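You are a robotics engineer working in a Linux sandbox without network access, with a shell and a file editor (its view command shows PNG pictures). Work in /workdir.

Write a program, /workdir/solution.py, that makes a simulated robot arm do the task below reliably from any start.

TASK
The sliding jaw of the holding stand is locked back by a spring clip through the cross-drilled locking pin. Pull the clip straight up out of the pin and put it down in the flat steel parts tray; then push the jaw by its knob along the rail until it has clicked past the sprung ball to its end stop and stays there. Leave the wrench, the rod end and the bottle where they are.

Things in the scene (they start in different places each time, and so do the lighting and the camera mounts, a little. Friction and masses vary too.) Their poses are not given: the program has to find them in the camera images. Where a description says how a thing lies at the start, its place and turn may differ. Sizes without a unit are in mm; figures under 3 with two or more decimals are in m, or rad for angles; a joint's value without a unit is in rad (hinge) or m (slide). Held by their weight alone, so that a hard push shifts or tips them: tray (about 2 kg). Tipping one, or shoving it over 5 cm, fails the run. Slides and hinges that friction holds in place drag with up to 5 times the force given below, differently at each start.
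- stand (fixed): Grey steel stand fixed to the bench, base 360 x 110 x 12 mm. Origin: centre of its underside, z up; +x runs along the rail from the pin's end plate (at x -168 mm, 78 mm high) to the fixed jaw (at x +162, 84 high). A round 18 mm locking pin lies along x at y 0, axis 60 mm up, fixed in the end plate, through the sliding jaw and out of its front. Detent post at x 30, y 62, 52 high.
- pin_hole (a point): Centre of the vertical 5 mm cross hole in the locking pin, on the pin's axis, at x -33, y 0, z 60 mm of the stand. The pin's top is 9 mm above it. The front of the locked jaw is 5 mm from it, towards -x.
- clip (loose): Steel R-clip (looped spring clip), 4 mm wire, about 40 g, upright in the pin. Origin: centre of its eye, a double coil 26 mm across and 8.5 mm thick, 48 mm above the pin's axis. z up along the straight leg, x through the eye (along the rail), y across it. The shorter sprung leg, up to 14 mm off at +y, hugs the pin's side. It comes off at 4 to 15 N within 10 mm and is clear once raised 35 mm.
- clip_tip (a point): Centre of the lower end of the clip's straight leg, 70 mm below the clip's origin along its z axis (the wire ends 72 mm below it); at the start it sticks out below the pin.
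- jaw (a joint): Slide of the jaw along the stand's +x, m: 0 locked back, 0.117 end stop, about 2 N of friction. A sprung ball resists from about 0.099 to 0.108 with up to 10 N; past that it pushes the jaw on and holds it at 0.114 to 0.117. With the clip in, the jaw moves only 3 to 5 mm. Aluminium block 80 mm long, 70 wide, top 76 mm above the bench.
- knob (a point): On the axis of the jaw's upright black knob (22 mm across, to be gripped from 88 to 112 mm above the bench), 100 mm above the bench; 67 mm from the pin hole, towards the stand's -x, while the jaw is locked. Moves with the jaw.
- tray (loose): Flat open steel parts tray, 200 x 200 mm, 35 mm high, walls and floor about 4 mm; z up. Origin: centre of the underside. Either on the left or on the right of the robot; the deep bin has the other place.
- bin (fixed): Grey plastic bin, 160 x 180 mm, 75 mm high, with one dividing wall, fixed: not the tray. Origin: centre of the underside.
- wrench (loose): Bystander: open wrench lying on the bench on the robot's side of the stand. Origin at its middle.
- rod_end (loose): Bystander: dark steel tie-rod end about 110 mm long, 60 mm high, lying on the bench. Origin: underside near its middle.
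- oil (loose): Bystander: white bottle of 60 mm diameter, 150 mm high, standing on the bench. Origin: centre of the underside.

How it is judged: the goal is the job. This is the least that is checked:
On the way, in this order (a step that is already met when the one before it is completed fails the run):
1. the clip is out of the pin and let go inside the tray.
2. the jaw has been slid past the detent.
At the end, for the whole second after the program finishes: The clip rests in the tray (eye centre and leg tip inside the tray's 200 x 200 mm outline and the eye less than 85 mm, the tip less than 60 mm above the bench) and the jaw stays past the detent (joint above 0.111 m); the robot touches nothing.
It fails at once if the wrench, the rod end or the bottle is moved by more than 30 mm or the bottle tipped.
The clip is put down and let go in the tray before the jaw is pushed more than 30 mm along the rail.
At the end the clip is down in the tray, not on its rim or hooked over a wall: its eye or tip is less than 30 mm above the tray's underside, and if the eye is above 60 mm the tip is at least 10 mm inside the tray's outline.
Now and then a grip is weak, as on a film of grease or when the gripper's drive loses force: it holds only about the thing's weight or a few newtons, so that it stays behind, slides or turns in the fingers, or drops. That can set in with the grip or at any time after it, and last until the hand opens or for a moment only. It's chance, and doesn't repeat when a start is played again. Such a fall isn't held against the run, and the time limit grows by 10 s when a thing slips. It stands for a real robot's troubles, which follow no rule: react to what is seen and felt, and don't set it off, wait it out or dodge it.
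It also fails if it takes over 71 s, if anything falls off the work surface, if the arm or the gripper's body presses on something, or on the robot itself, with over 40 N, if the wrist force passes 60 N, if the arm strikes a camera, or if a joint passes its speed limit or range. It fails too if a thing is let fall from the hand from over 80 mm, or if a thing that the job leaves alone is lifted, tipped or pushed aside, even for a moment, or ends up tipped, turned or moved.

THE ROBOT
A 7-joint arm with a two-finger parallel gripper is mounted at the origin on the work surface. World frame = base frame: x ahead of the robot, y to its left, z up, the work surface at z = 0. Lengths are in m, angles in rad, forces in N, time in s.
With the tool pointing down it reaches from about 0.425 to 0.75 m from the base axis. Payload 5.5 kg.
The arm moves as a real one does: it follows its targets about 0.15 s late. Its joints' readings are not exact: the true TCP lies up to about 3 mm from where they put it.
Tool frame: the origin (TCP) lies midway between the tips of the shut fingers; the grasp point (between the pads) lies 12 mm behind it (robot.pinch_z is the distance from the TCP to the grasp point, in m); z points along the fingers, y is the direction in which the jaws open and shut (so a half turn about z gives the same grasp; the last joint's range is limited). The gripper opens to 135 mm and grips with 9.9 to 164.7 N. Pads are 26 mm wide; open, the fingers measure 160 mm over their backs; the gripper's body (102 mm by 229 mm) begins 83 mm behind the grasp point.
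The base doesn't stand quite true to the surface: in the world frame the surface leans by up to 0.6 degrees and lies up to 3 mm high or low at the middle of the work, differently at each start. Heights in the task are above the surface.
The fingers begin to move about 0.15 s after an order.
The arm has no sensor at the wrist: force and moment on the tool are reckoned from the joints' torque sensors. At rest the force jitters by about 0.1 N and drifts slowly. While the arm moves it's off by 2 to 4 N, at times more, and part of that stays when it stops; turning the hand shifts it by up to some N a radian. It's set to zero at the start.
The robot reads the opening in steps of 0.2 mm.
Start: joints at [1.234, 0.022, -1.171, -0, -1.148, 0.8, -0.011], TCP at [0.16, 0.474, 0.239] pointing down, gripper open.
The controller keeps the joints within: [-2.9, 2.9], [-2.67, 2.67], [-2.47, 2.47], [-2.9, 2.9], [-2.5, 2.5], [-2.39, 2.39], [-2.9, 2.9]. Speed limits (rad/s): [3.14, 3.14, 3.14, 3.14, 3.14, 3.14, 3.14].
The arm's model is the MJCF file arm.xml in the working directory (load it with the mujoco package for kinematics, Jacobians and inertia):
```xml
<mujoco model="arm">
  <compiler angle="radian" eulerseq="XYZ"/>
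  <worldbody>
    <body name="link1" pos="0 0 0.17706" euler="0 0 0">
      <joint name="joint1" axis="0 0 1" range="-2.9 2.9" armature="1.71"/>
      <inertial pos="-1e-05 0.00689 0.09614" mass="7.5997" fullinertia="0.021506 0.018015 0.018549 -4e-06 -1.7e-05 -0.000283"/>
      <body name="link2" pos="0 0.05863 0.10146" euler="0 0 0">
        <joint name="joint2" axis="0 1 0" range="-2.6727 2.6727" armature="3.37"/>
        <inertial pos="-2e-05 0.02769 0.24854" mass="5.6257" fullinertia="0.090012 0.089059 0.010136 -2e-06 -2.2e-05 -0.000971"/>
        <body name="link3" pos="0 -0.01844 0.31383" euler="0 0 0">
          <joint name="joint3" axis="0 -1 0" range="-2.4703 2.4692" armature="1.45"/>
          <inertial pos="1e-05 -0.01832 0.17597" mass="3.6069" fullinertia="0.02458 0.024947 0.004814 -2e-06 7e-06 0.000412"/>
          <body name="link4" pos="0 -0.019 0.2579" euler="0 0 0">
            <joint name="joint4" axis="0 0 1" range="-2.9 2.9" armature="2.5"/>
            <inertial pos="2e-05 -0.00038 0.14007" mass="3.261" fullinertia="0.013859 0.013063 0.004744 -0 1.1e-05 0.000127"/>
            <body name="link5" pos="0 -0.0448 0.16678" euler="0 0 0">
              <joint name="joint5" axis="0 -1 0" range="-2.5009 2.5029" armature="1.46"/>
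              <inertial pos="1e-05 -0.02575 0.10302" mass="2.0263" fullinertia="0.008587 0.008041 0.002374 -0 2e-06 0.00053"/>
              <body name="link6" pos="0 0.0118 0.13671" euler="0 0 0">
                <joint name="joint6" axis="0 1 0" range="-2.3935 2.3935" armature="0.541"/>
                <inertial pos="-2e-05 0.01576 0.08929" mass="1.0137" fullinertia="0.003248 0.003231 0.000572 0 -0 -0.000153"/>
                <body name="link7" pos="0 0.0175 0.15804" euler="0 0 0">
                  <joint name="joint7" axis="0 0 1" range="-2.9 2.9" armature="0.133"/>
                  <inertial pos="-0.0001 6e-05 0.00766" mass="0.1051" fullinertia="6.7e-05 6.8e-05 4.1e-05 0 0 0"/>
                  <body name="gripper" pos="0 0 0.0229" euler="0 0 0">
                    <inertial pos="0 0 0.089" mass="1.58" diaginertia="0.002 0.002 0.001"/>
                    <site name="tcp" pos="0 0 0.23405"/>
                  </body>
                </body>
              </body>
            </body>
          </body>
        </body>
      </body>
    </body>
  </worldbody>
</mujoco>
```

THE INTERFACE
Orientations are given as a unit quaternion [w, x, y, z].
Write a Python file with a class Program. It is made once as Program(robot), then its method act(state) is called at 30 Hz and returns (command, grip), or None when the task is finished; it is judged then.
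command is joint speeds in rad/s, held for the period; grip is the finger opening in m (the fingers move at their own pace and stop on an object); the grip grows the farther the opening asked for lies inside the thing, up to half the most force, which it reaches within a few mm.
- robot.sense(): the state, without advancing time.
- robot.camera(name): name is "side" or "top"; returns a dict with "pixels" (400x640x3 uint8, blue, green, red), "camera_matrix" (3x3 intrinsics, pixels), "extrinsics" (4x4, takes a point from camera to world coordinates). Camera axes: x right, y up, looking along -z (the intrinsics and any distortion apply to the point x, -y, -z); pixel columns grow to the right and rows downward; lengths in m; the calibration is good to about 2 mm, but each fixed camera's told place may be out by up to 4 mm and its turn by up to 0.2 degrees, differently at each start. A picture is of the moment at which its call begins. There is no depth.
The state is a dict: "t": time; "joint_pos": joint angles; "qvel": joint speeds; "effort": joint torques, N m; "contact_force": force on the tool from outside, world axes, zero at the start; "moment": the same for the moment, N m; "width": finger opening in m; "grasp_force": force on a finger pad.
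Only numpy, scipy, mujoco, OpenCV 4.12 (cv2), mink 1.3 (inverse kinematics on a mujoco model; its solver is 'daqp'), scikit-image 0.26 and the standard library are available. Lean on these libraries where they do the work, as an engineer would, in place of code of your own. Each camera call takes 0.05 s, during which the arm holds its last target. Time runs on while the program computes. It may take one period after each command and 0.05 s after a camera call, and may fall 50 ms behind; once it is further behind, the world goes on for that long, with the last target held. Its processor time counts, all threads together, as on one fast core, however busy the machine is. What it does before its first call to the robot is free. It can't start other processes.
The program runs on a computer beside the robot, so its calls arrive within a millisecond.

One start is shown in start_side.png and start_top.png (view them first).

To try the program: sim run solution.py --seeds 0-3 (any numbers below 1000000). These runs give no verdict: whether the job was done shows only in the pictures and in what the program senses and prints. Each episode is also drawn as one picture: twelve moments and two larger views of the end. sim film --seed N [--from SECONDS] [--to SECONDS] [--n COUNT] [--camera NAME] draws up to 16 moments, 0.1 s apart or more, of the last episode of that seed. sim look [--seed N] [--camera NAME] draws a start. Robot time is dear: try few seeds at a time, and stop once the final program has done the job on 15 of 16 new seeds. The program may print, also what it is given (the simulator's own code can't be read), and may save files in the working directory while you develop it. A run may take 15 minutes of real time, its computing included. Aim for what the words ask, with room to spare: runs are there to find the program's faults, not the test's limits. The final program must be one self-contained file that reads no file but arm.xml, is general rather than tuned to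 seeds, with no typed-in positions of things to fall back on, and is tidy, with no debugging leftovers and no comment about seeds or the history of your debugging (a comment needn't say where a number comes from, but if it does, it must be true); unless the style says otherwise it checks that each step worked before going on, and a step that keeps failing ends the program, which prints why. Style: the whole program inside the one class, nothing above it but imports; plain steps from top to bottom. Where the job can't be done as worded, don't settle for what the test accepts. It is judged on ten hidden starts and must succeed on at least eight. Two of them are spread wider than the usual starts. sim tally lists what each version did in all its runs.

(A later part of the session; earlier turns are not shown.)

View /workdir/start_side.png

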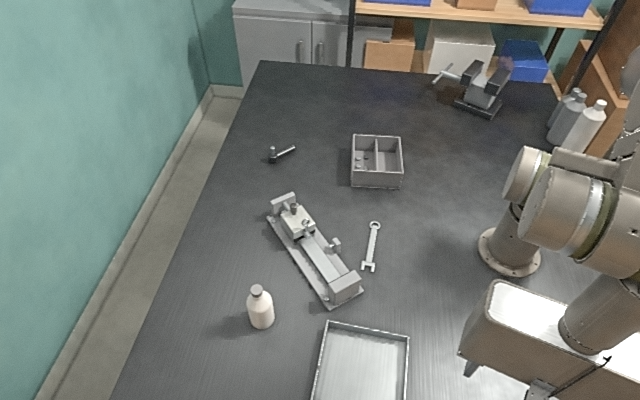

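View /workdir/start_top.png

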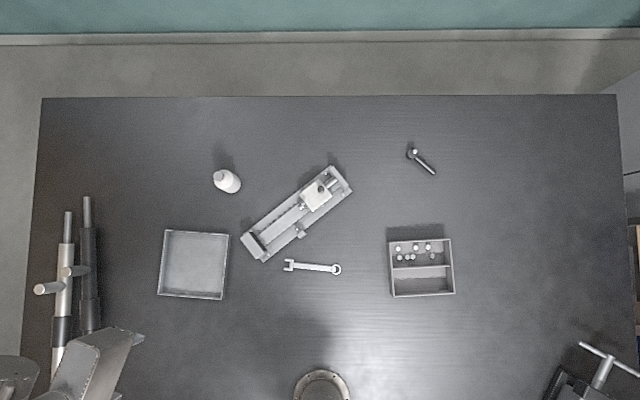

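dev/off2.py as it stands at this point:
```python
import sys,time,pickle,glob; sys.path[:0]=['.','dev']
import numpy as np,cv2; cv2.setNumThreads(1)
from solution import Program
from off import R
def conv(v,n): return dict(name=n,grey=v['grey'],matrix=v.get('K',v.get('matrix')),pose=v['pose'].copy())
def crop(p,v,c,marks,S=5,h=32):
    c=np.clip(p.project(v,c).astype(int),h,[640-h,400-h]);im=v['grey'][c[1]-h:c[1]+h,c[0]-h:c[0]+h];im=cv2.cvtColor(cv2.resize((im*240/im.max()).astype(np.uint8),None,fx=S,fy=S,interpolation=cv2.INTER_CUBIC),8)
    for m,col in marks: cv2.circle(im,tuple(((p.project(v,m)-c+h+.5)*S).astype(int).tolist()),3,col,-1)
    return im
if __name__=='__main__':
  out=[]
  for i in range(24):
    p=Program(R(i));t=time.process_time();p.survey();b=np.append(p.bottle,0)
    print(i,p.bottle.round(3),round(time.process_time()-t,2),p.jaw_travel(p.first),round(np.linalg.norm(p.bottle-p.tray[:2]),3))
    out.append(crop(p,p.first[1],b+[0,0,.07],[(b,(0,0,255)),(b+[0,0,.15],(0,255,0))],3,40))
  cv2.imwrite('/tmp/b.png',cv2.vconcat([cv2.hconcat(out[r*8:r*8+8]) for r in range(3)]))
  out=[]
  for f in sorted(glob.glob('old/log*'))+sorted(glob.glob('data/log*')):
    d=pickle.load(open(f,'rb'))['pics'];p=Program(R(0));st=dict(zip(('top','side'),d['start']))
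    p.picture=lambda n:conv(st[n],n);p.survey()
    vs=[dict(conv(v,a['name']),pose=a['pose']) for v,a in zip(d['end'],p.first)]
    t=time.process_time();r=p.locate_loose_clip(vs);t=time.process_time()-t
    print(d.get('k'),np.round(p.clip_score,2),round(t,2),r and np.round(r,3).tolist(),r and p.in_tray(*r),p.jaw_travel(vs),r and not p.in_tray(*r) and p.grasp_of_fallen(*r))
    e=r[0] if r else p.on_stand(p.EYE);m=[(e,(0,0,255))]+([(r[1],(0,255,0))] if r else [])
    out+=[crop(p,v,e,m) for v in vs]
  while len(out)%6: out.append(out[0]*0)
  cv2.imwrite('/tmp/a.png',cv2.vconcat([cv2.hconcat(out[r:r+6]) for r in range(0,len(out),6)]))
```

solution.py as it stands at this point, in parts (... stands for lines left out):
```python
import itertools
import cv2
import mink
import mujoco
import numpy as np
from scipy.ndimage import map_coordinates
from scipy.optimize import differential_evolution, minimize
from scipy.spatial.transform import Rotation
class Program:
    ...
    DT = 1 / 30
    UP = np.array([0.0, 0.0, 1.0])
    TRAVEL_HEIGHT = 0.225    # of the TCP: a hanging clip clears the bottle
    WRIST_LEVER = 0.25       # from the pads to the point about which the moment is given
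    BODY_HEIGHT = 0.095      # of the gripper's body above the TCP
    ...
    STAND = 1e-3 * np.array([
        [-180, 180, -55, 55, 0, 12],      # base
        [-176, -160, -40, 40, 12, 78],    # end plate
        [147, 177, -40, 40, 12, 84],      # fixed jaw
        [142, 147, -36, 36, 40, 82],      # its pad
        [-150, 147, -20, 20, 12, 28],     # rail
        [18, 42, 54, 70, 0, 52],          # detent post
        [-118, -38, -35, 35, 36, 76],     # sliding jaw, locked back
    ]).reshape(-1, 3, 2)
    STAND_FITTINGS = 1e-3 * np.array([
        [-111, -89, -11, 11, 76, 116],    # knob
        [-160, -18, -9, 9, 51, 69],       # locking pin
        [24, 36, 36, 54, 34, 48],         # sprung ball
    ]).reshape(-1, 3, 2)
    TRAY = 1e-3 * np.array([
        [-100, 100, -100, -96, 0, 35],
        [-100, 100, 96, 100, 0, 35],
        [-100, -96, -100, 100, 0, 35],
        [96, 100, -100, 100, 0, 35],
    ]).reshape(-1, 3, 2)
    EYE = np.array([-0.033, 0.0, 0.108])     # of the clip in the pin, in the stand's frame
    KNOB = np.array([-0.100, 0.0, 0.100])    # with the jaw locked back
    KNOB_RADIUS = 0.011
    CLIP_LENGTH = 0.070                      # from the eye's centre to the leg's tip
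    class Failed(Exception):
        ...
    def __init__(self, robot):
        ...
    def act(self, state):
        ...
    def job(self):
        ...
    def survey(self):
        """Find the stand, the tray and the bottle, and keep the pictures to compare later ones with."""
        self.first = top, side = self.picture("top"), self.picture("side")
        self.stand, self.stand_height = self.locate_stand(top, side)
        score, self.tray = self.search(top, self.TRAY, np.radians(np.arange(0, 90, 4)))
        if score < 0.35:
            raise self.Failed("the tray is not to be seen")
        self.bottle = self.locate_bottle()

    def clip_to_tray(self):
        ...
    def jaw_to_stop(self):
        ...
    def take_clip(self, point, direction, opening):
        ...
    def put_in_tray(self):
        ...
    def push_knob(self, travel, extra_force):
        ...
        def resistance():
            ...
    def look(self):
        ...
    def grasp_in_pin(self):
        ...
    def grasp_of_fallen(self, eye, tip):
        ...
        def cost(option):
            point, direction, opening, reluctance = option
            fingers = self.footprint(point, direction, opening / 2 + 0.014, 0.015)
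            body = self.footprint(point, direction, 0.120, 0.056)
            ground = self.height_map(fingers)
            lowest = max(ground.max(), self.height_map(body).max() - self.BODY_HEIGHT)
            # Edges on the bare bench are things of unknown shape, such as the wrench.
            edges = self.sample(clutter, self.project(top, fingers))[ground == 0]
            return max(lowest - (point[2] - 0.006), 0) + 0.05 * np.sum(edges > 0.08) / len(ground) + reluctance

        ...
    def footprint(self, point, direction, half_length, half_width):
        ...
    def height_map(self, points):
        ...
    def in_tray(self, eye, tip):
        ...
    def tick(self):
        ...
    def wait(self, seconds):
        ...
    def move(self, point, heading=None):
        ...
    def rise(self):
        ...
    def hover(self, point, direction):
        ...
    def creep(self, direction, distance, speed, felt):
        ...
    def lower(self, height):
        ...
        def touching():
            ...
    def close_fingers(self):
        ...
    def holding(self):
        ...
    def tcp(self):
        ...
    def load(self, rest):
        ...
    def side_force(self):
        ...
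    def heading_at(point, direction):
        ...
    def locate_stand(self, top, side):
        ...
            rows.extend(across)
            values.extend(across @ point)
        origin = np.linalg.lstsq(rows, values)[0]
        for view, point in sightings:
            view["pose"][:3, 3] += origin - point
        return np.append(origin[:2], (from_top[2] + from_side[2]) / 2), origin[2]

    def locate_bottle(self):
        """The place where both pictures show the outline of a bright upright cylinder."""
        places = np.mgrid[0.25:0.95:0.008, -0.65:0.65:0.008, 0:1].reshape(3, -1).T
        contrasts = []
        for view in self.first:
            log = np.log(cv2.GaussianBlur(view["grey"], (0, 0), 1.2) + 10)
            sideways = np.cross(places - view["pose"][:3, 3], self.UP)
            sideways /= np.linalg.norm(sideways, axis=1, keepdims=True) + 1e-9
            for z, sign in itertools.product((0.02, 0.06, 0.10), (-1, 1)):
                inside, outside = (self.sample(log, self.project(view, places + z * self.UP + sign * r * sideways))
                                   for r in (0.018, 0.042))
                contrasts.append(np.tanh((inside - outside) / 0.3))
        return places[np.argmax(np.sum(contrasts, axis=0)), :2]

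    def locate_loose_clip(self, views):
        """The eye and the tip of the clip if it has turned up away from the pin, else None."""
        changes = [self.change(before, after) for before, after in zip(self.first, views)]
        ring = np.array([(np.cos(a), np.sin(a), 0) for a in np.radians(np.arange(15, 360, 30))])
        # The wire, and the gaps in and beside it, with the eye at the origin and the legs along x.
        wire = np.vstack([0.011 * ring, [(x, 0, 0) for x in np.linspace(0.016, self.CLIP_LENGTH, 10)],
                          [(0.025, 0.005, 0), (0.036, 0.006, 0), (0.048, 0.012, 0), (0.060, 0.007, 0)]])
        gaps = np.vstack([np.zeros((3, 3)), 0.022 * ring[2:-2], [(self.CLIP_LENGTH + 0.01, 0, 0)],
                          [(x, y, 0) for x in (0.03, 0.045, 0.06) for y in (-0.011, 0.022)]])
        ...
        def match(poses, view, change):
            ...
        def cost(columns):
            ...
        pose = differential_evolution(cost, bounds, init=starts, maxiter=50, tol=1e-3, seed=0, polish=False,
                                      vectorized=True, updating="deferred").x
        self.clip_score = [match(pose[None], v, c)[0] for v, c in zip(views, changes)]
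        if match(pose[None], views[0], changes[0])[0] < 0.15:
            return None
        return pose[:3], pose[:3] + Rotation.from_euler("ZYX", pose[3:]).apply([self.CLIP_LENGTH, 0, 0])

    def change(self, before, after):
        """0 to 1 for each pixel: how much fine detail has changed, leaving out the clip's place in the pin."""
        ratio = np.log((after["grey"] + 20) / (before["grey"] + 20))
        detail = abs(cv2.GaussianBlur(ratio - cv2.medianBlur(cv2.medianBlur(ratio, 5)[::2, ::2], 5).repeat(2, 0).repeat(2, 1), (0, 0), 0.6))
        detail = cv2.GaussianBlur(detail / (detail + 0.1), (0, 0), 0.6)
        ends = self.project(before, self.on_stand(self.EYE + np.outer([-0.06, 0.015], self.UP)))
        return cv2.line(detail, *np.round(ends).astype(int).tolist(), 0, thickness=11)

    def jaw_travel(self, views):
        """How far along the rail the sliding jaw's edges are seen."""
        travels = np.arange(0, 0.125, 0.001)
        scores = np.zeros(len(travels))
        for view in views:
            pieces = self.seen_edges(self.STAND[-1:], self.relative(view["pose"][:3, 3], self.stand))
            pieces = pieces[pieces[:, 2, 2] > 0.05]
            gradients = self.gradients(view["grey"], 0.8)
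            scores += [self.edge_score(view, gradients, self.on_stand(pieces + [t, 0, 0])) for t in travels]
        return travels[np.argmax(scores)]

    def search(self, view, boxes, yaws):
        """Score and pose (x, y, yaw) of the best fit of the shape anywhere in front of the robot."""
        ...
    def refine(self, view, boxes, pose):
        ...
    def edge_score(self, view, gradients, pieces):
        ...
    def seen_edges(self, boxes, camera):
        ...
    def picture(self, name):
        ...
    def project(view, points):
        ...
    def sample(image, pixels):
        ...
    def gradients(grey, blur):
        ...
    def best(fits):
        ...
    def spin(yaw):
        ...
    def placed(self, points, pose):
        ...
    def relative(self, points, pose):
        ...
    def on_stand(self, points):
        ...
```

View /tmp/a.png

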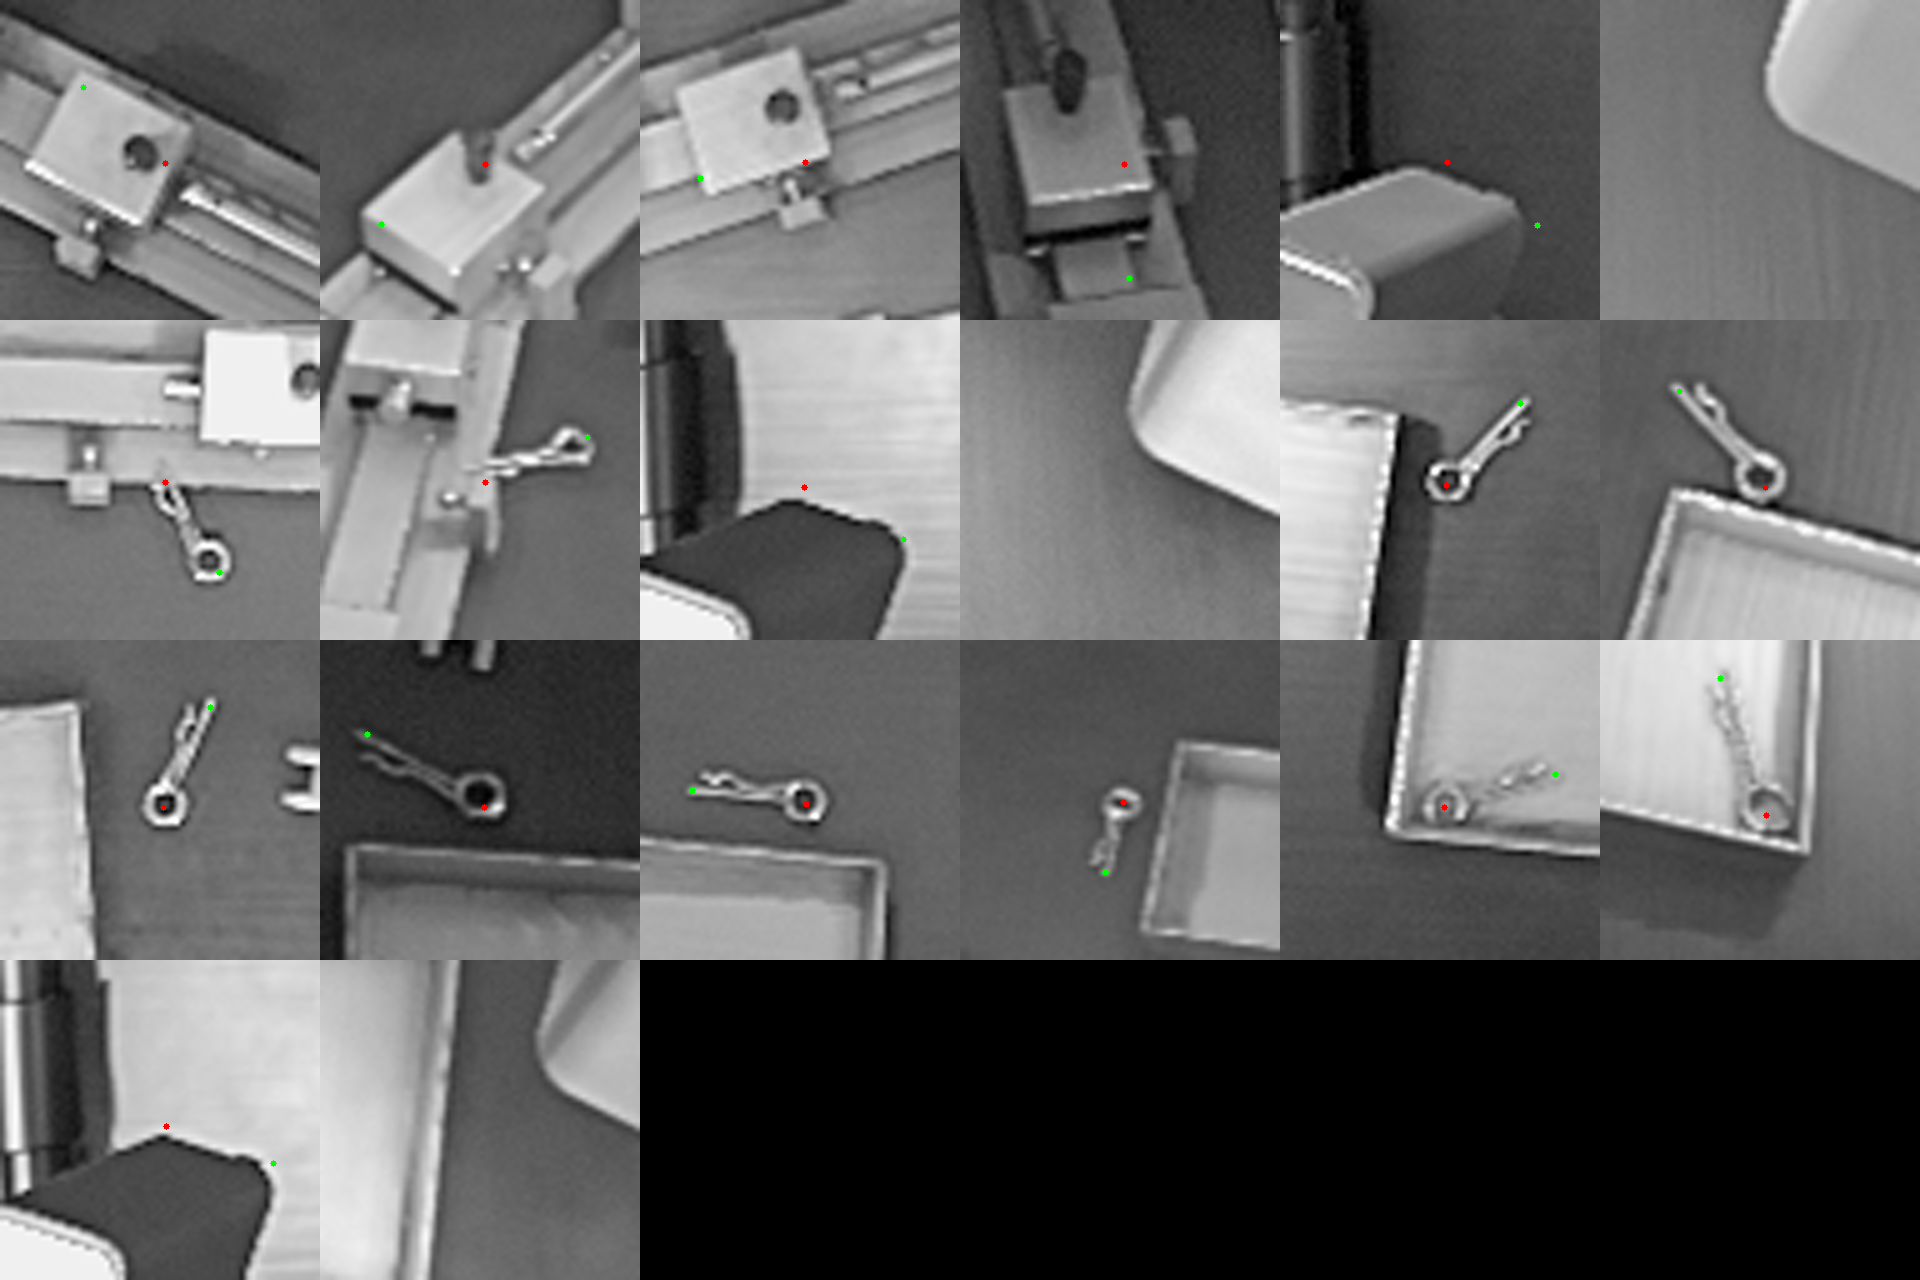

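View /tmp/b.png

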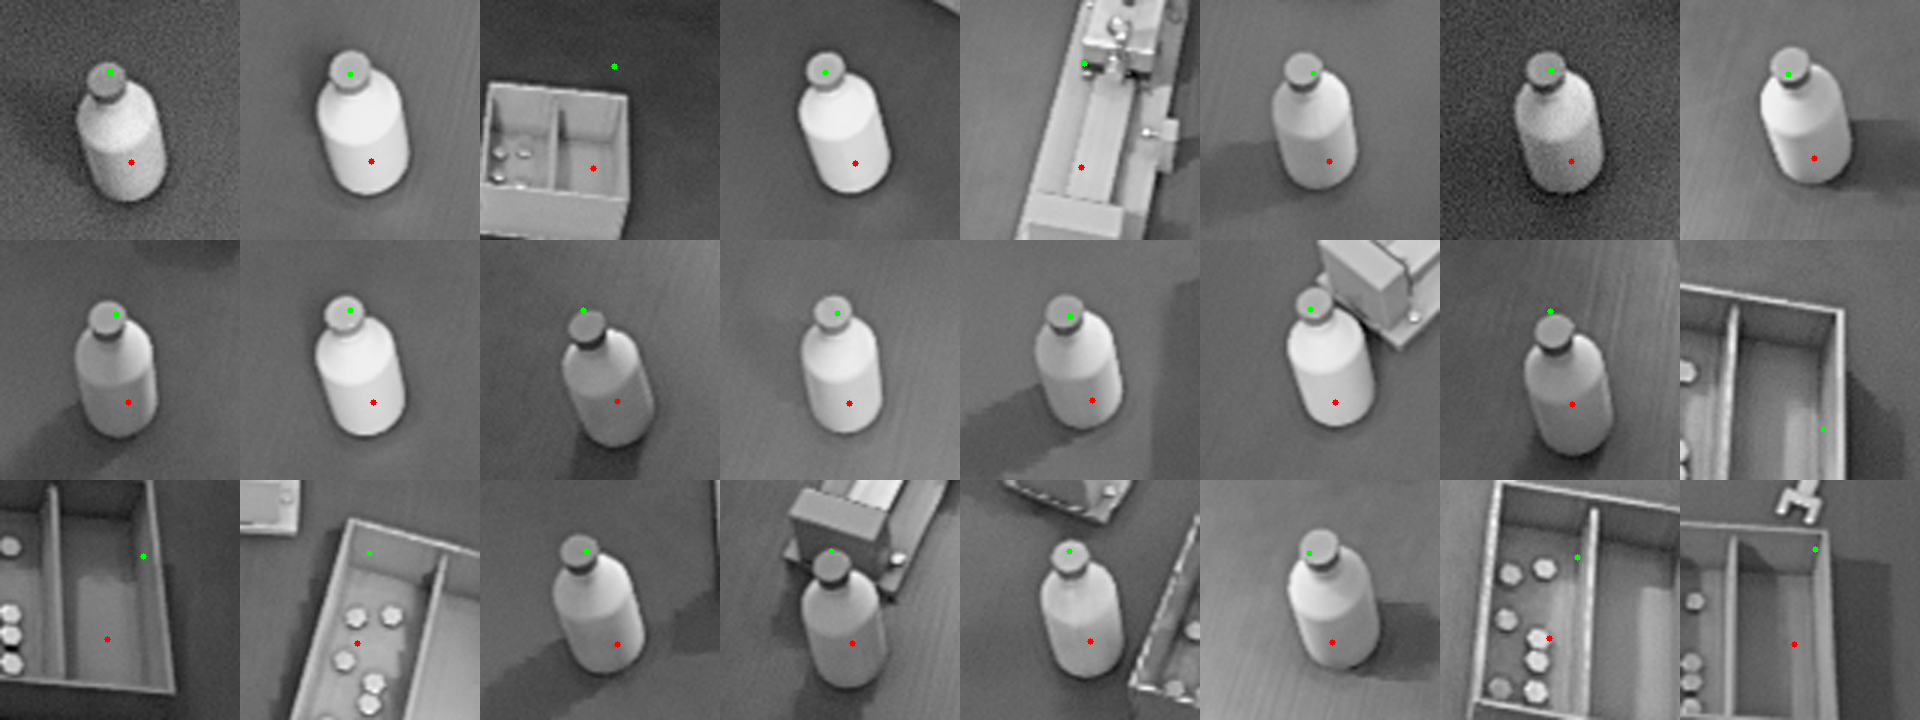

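```bash
cd /workdir; cat > dev/ed.py <<'E'
import re
s=open('solution.py').read()
def rep(name,new):
    global s
    m=re.search(r'    def %s\(.*?(?=\n    (def |@|# ---))'%name,s,re.S); s=s[:m.start()]+new.strip('\n')+'\n'+s[m.end():]
def sub(a,b):
    global s
    assert s.count(a)==1,(a,s.count(a)); s=s.replace(a,b)
def save(): open('solution.py','w').write(s)
E
cat > /tmp/e.py <<'E'
import sys; sys.path.insert(0,'dev')
from ed import *
rep('locate_bottle','''
    def locate_bottle(self):
        """The place where both pictures show an upright cylinder that is brighter than what is round it."""
        places = np.mgrid[0.25:0.95:0.007, -0.65:0.65:0.007, 0:1].reshape(3, -1).T
        scores = np.zeros(len(places))
        for view in self.first:
            log = np.log(cv2.GaussianBlur(view["grey"], (0, 0), 1.0) + 10)
            away = (places - view["pose"][:3, 3]) * [1, 1, 0]
            away /= np.linalg.norm(away, axis=1, keepdims=True) + 1e-9
            sideways = np.cross(away, self.UP)
            inside = [(0, y, z) for y in (-0.018, 0, 0.018) for z in (0.01, 0.05, 0.09)]
            outside = [(0, y, z) for y in (-0.042, 0.042) for z in (0.01, 0.05, 0.09, 0.13)]
            outside += [(-0.042, -0.015, 0), (-0.042, 0.015, 0), (0.042, 0, 0.15)]
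            inside, outside = ([self.sample(log, self.project(view, places + x * away + y * sideways + z * self.UP))
                                for x, y, z in offsets] for offsets in (inside, outside))
            scores += np.quantile(inside, 0.15, axis=0) - np.quantile(outside, 0.75, axis=0)
        return places[np.argmax(scores), :2]
''')
rep('change','''
    def change(self, before, after):
        """0 to 1 for each pixel: how much fine detail has changed, but for the hand and the clip's old place."""
        ratio = cv2.GaussianBlur(np.log((after["grey"] + 20) / (before["grey"] + 20)), (0, 0), 0.75)
        patch = np.ones((7, 7), np.uint8)
        lighter = cv2.morphologyEx(np.maximum(ratio, 0), cv2.MORPH_TOPHAT, patch)
        darker = cv2.morphologyEx(np.maximum(-ratio, 0), cv2.MORPH_TOPHAT, patch)
        detail = lighter + darker
        change = detail / (detail + 0.1 + 0.5 * cv2.dilate(detail, patch))
        old_place = self.project(before, self.on_stand(self.EYE + np.outer([-0.06, 0.01], self.UP)))
        cv2.line(change, *np.round(old_place).astype(int).tolist(), 0, thickness=11)
        (x, y, z), heading = self.home
        hand = np.array(list(itertools.product((-0.125, 0.125), (-0.06, 0.06), (z, z + 0.3))))
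        hand = self.project(before, self.placed(hand, (x, y, heading)))
        return cv2.fillConvexPoly(change, cv2.convexHull(hand.astype(np.int32)), 0)
''')
sub("max(lowest - (point[2] - 0.006), 0)","max(lowest - max(point[2] - 0.006, 0), 0)")
save()
E
python /tmp/e.py; sed -i "s/sorted(glob.glob('old\/log\*'))+sorted/sorted(glob.glob('old\/log*'))+sorted/; s/t=time.process_time();r=p.locate/vs=vs if 'k' in d else [vs[0]|dict(grey=np.where(np.abs(np.arange(640)-320)[None]<70,p.first[0]['grey'],vs[0]['grey'])),vs[1]]\n    t=time.process_time();r=p.locate/" dev/off2.py; OMP_NUM_THREADS=1 python dev/off2.py
```

View /tmp/a.png

```text
0 [0.656 0.344] 0.82 0.0 0.738
1 [0.656 0.365] 0.81 0.0 0.241
2 [0.719 0.19 ] 0.83 0.0 0.361
3 [0.719 0.281] 0.83 0.0 0.241
4 [0.509 0.106] 0.8 0.0 0.294
5 [0.635 0.288] 0.8 0.0 0.626
6 [0.67  0.316] 0.79 0.0 0.346
7 [0.642 0.337] 0.79 0.0 0.745
8 [0.621 0.302] 0.79 0.001 0.242
9 [0.726 0.323] 0.81 0.0 0.407
10 [0.747 0.323] 0.79 0.0 0.809
11 [0.656 0.281] 0.79 0.0 0.713
12 [0.642 0.33 ] 0.8 0.001 0.764
13 [0.733 0.274] 0.8 0.0 0.694
14 [0.649 0.295] 0.8 0.0 0.548
15 [0.299 0.414] 0.8 0.0 0.721
16 [0.292 0.316] 0.81 0.0 0.718
17 [0.67  0.288] 0.8 0.0 0.742
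18 [0.698 0.267] 0.79 0.0 0.372
19 [0.67  0.288] 0.79 0.0 0.601
20 [0.656 0.288] 0.8 0.0 0.753
21 [0.642 0.071] 0.81 0.001 0.343
22 [ 0.397 -0.013] 0.83 0.0 0.344
23 [0.39  0.036] 0.83 0.0 0.494
None [0.37 0.17] 0.25 [[0.388, 0.495, 0.0], [0.408, 0.428, 0.003]] True 0.0 False
None [0.26 0.24] 0.19 [[0.335, -0.372, 0.008], [0.398, -0.341, 0.007]] True 0.0 False
0 [0.16 0.01] 0.17 [[0.249, 0.689, 0.012], [0.318, 0.693, 0.0]] False 0.0 (array([ 0.27291354,  0.69030591, -0.00833599]), np.float64(1.6235403186022928), 0.034)
1 [0.23 0.22] 0.22 [[0.608, -0.076, 0.008], [0.545, -0.106, 0.003]] False 0.0 (array([ 0.605735  , -0.07644445, -0.00775154]), np.float64(-2.1593826745183735), 0.044)
2 [0.11 0.04] 0.17 None None 0.0 None
3 [0.27 0.35] 0.22 [[0.453, 0.236, 0.006], [0.509, 0.195, 0.006]] False 0.001 (array([ 0.49505107,  0.20505249, -0.00990521]), np.float64(0.94188639295635), 0.034)
4 [0.26 0.25] 0.18 [[0.369, 0.208, 0.002], [0.433, 0.18, 0.007]] False 0.0 (array([ 0.37136604,  0.20753327, -0.01386622]), np.float64(1.1512414451027344), 0.044)
5 [0.21 0.3 ] 0.2 [[0.453, -0.4, 0.008], [0.458, -0.331, 0.005]] False 0.0 (array([ 0.45458765, -0.37596107, -0.00864776]), np.float64(3.06272738600701), 0.034)
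6 [0.27 0.35] 0.23 [[0.301, 0.365, 0.02], [0.318, 0.299, 0.006]] True 0.001 False
7 [0.18 0.28] 0.19 [[0.325, 0.161, 0.015], [0.284, 0.217, 0.024]] False 0.0 (array([ 0.32414127,  0.16249373, -0.00074592]), np.float64(3.7775963086810433), 0.044)
```

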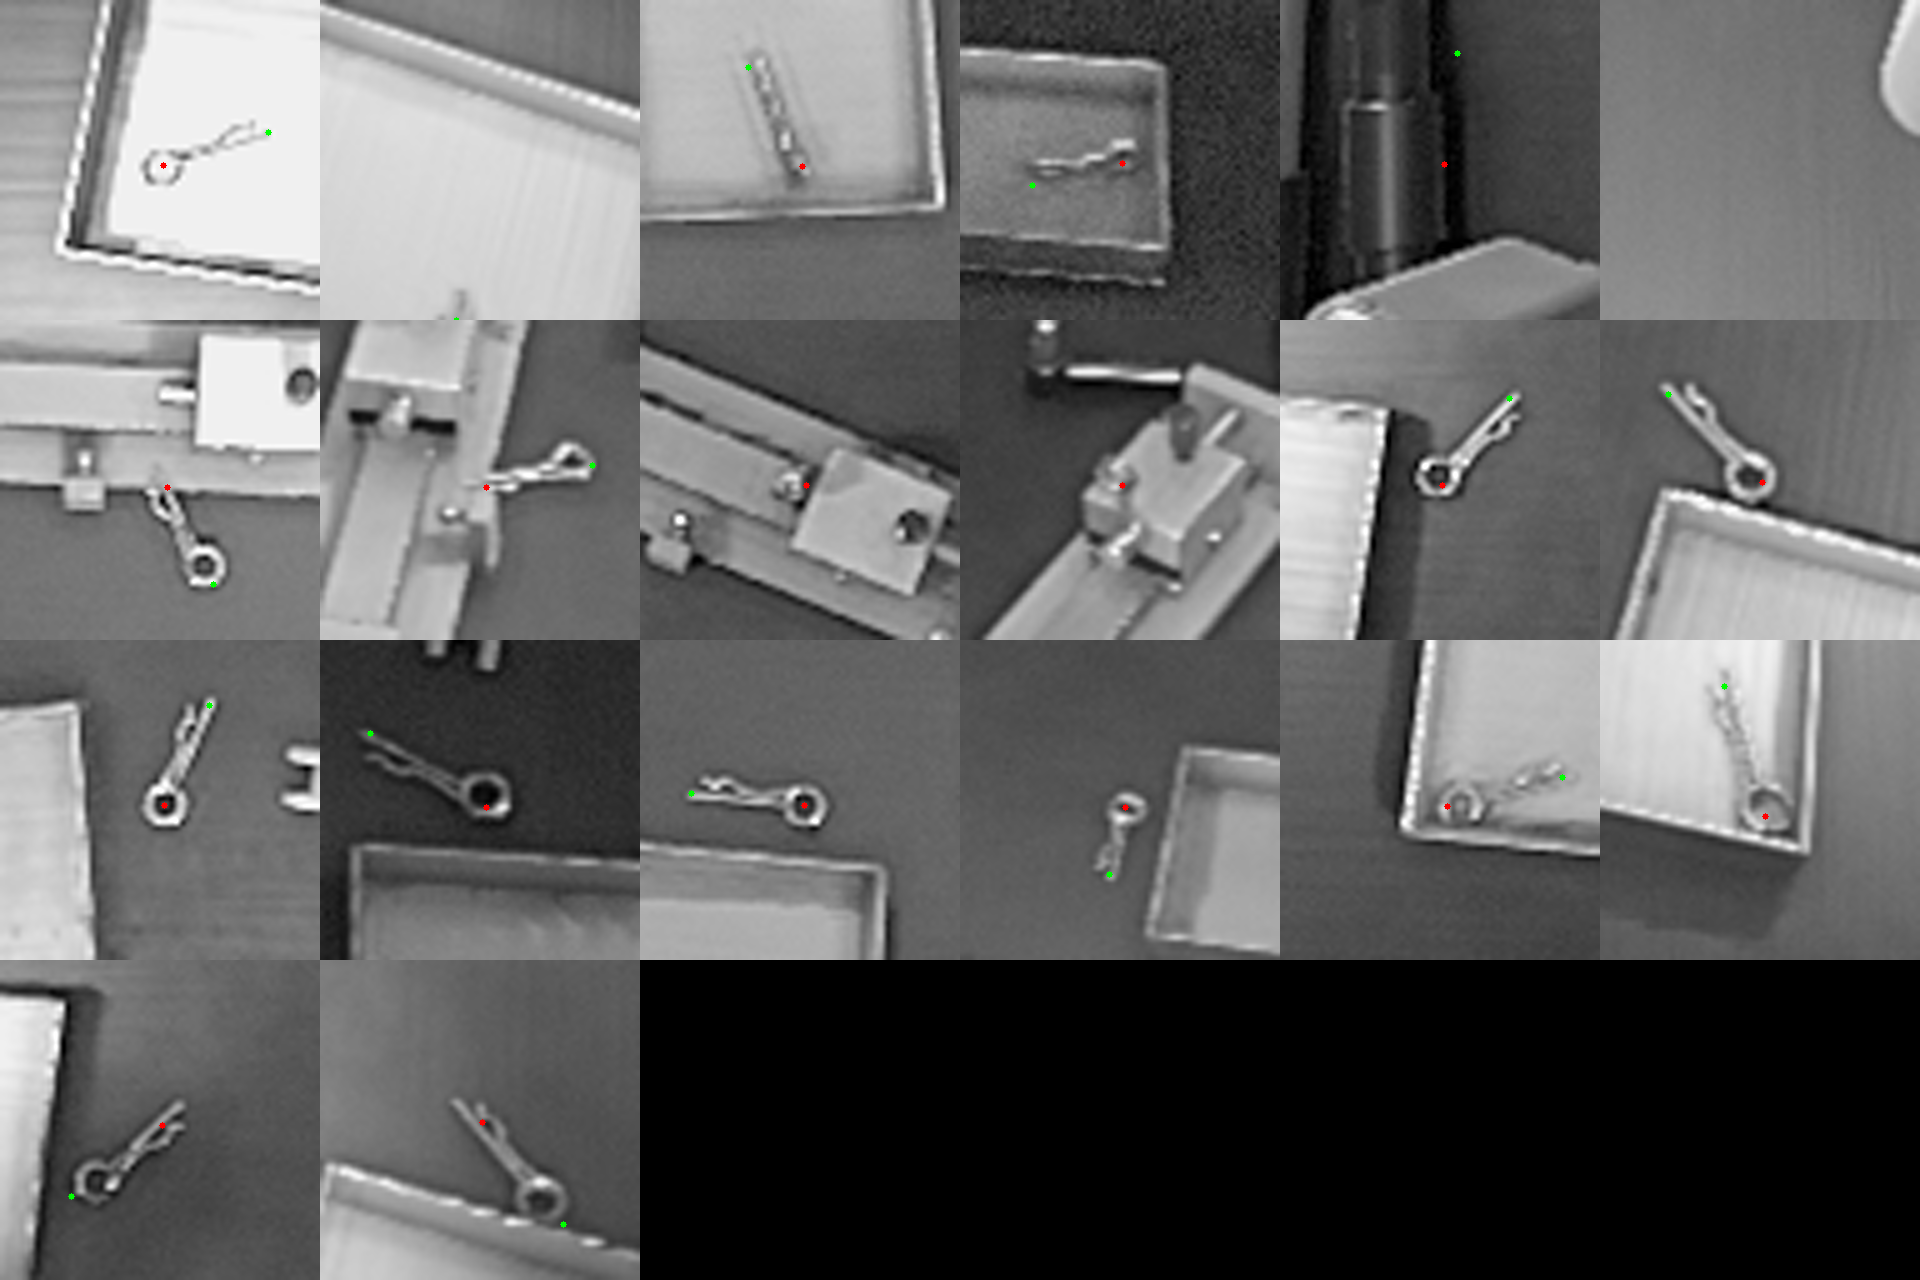

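```bash
cd /workdir; cat > dev/off3.py <<'E'
from off2 import *
out=[]
C={1:(.57,-.095),7:(.305,.19),6:(.31,.33),5:(.455,-.37),0:None,2:None}
for f in sorted(glob.glob('data/log*')):
    d=pickle.load(open(f,'rb'))['pics']
    if d['k'] not in C: continue
    p=Program(R(0));st=dict(zip(('top','side'),d['start']));p.picture=lambda n:conv(st[n],n);p.survey()
    vs=[dict(conv(v,a['name']),pose=a['pose']) for v,a in zip(d['end'],p.first)]
    c=np.array([*C[d['k']],0]) if C[d['k']] else p.on_stand(p.EYE)
    for a,v in zip(p.first,vs):
        r=np.log((v['grey']+20)/(a['grey']+20))
        out+=[crop(p,v,c,[],8,20),crop(p,dict(v,grey=(r*200+128).clip(0,255)),c,[],8,20),crop(p,dict(v,grey=p.change(a,v)),c,[],8,20)]
cv2.imwrite('/tmp/a.png',cv2.vconcat([cv2.hconcat(out[r:r+6]) for r in range(0,len(out),6)]))
E
python dev/off3.py; sed -i 's/for i in range(24):/for i in range(24):/' dev/off2.py
```

View /tmp/a.png

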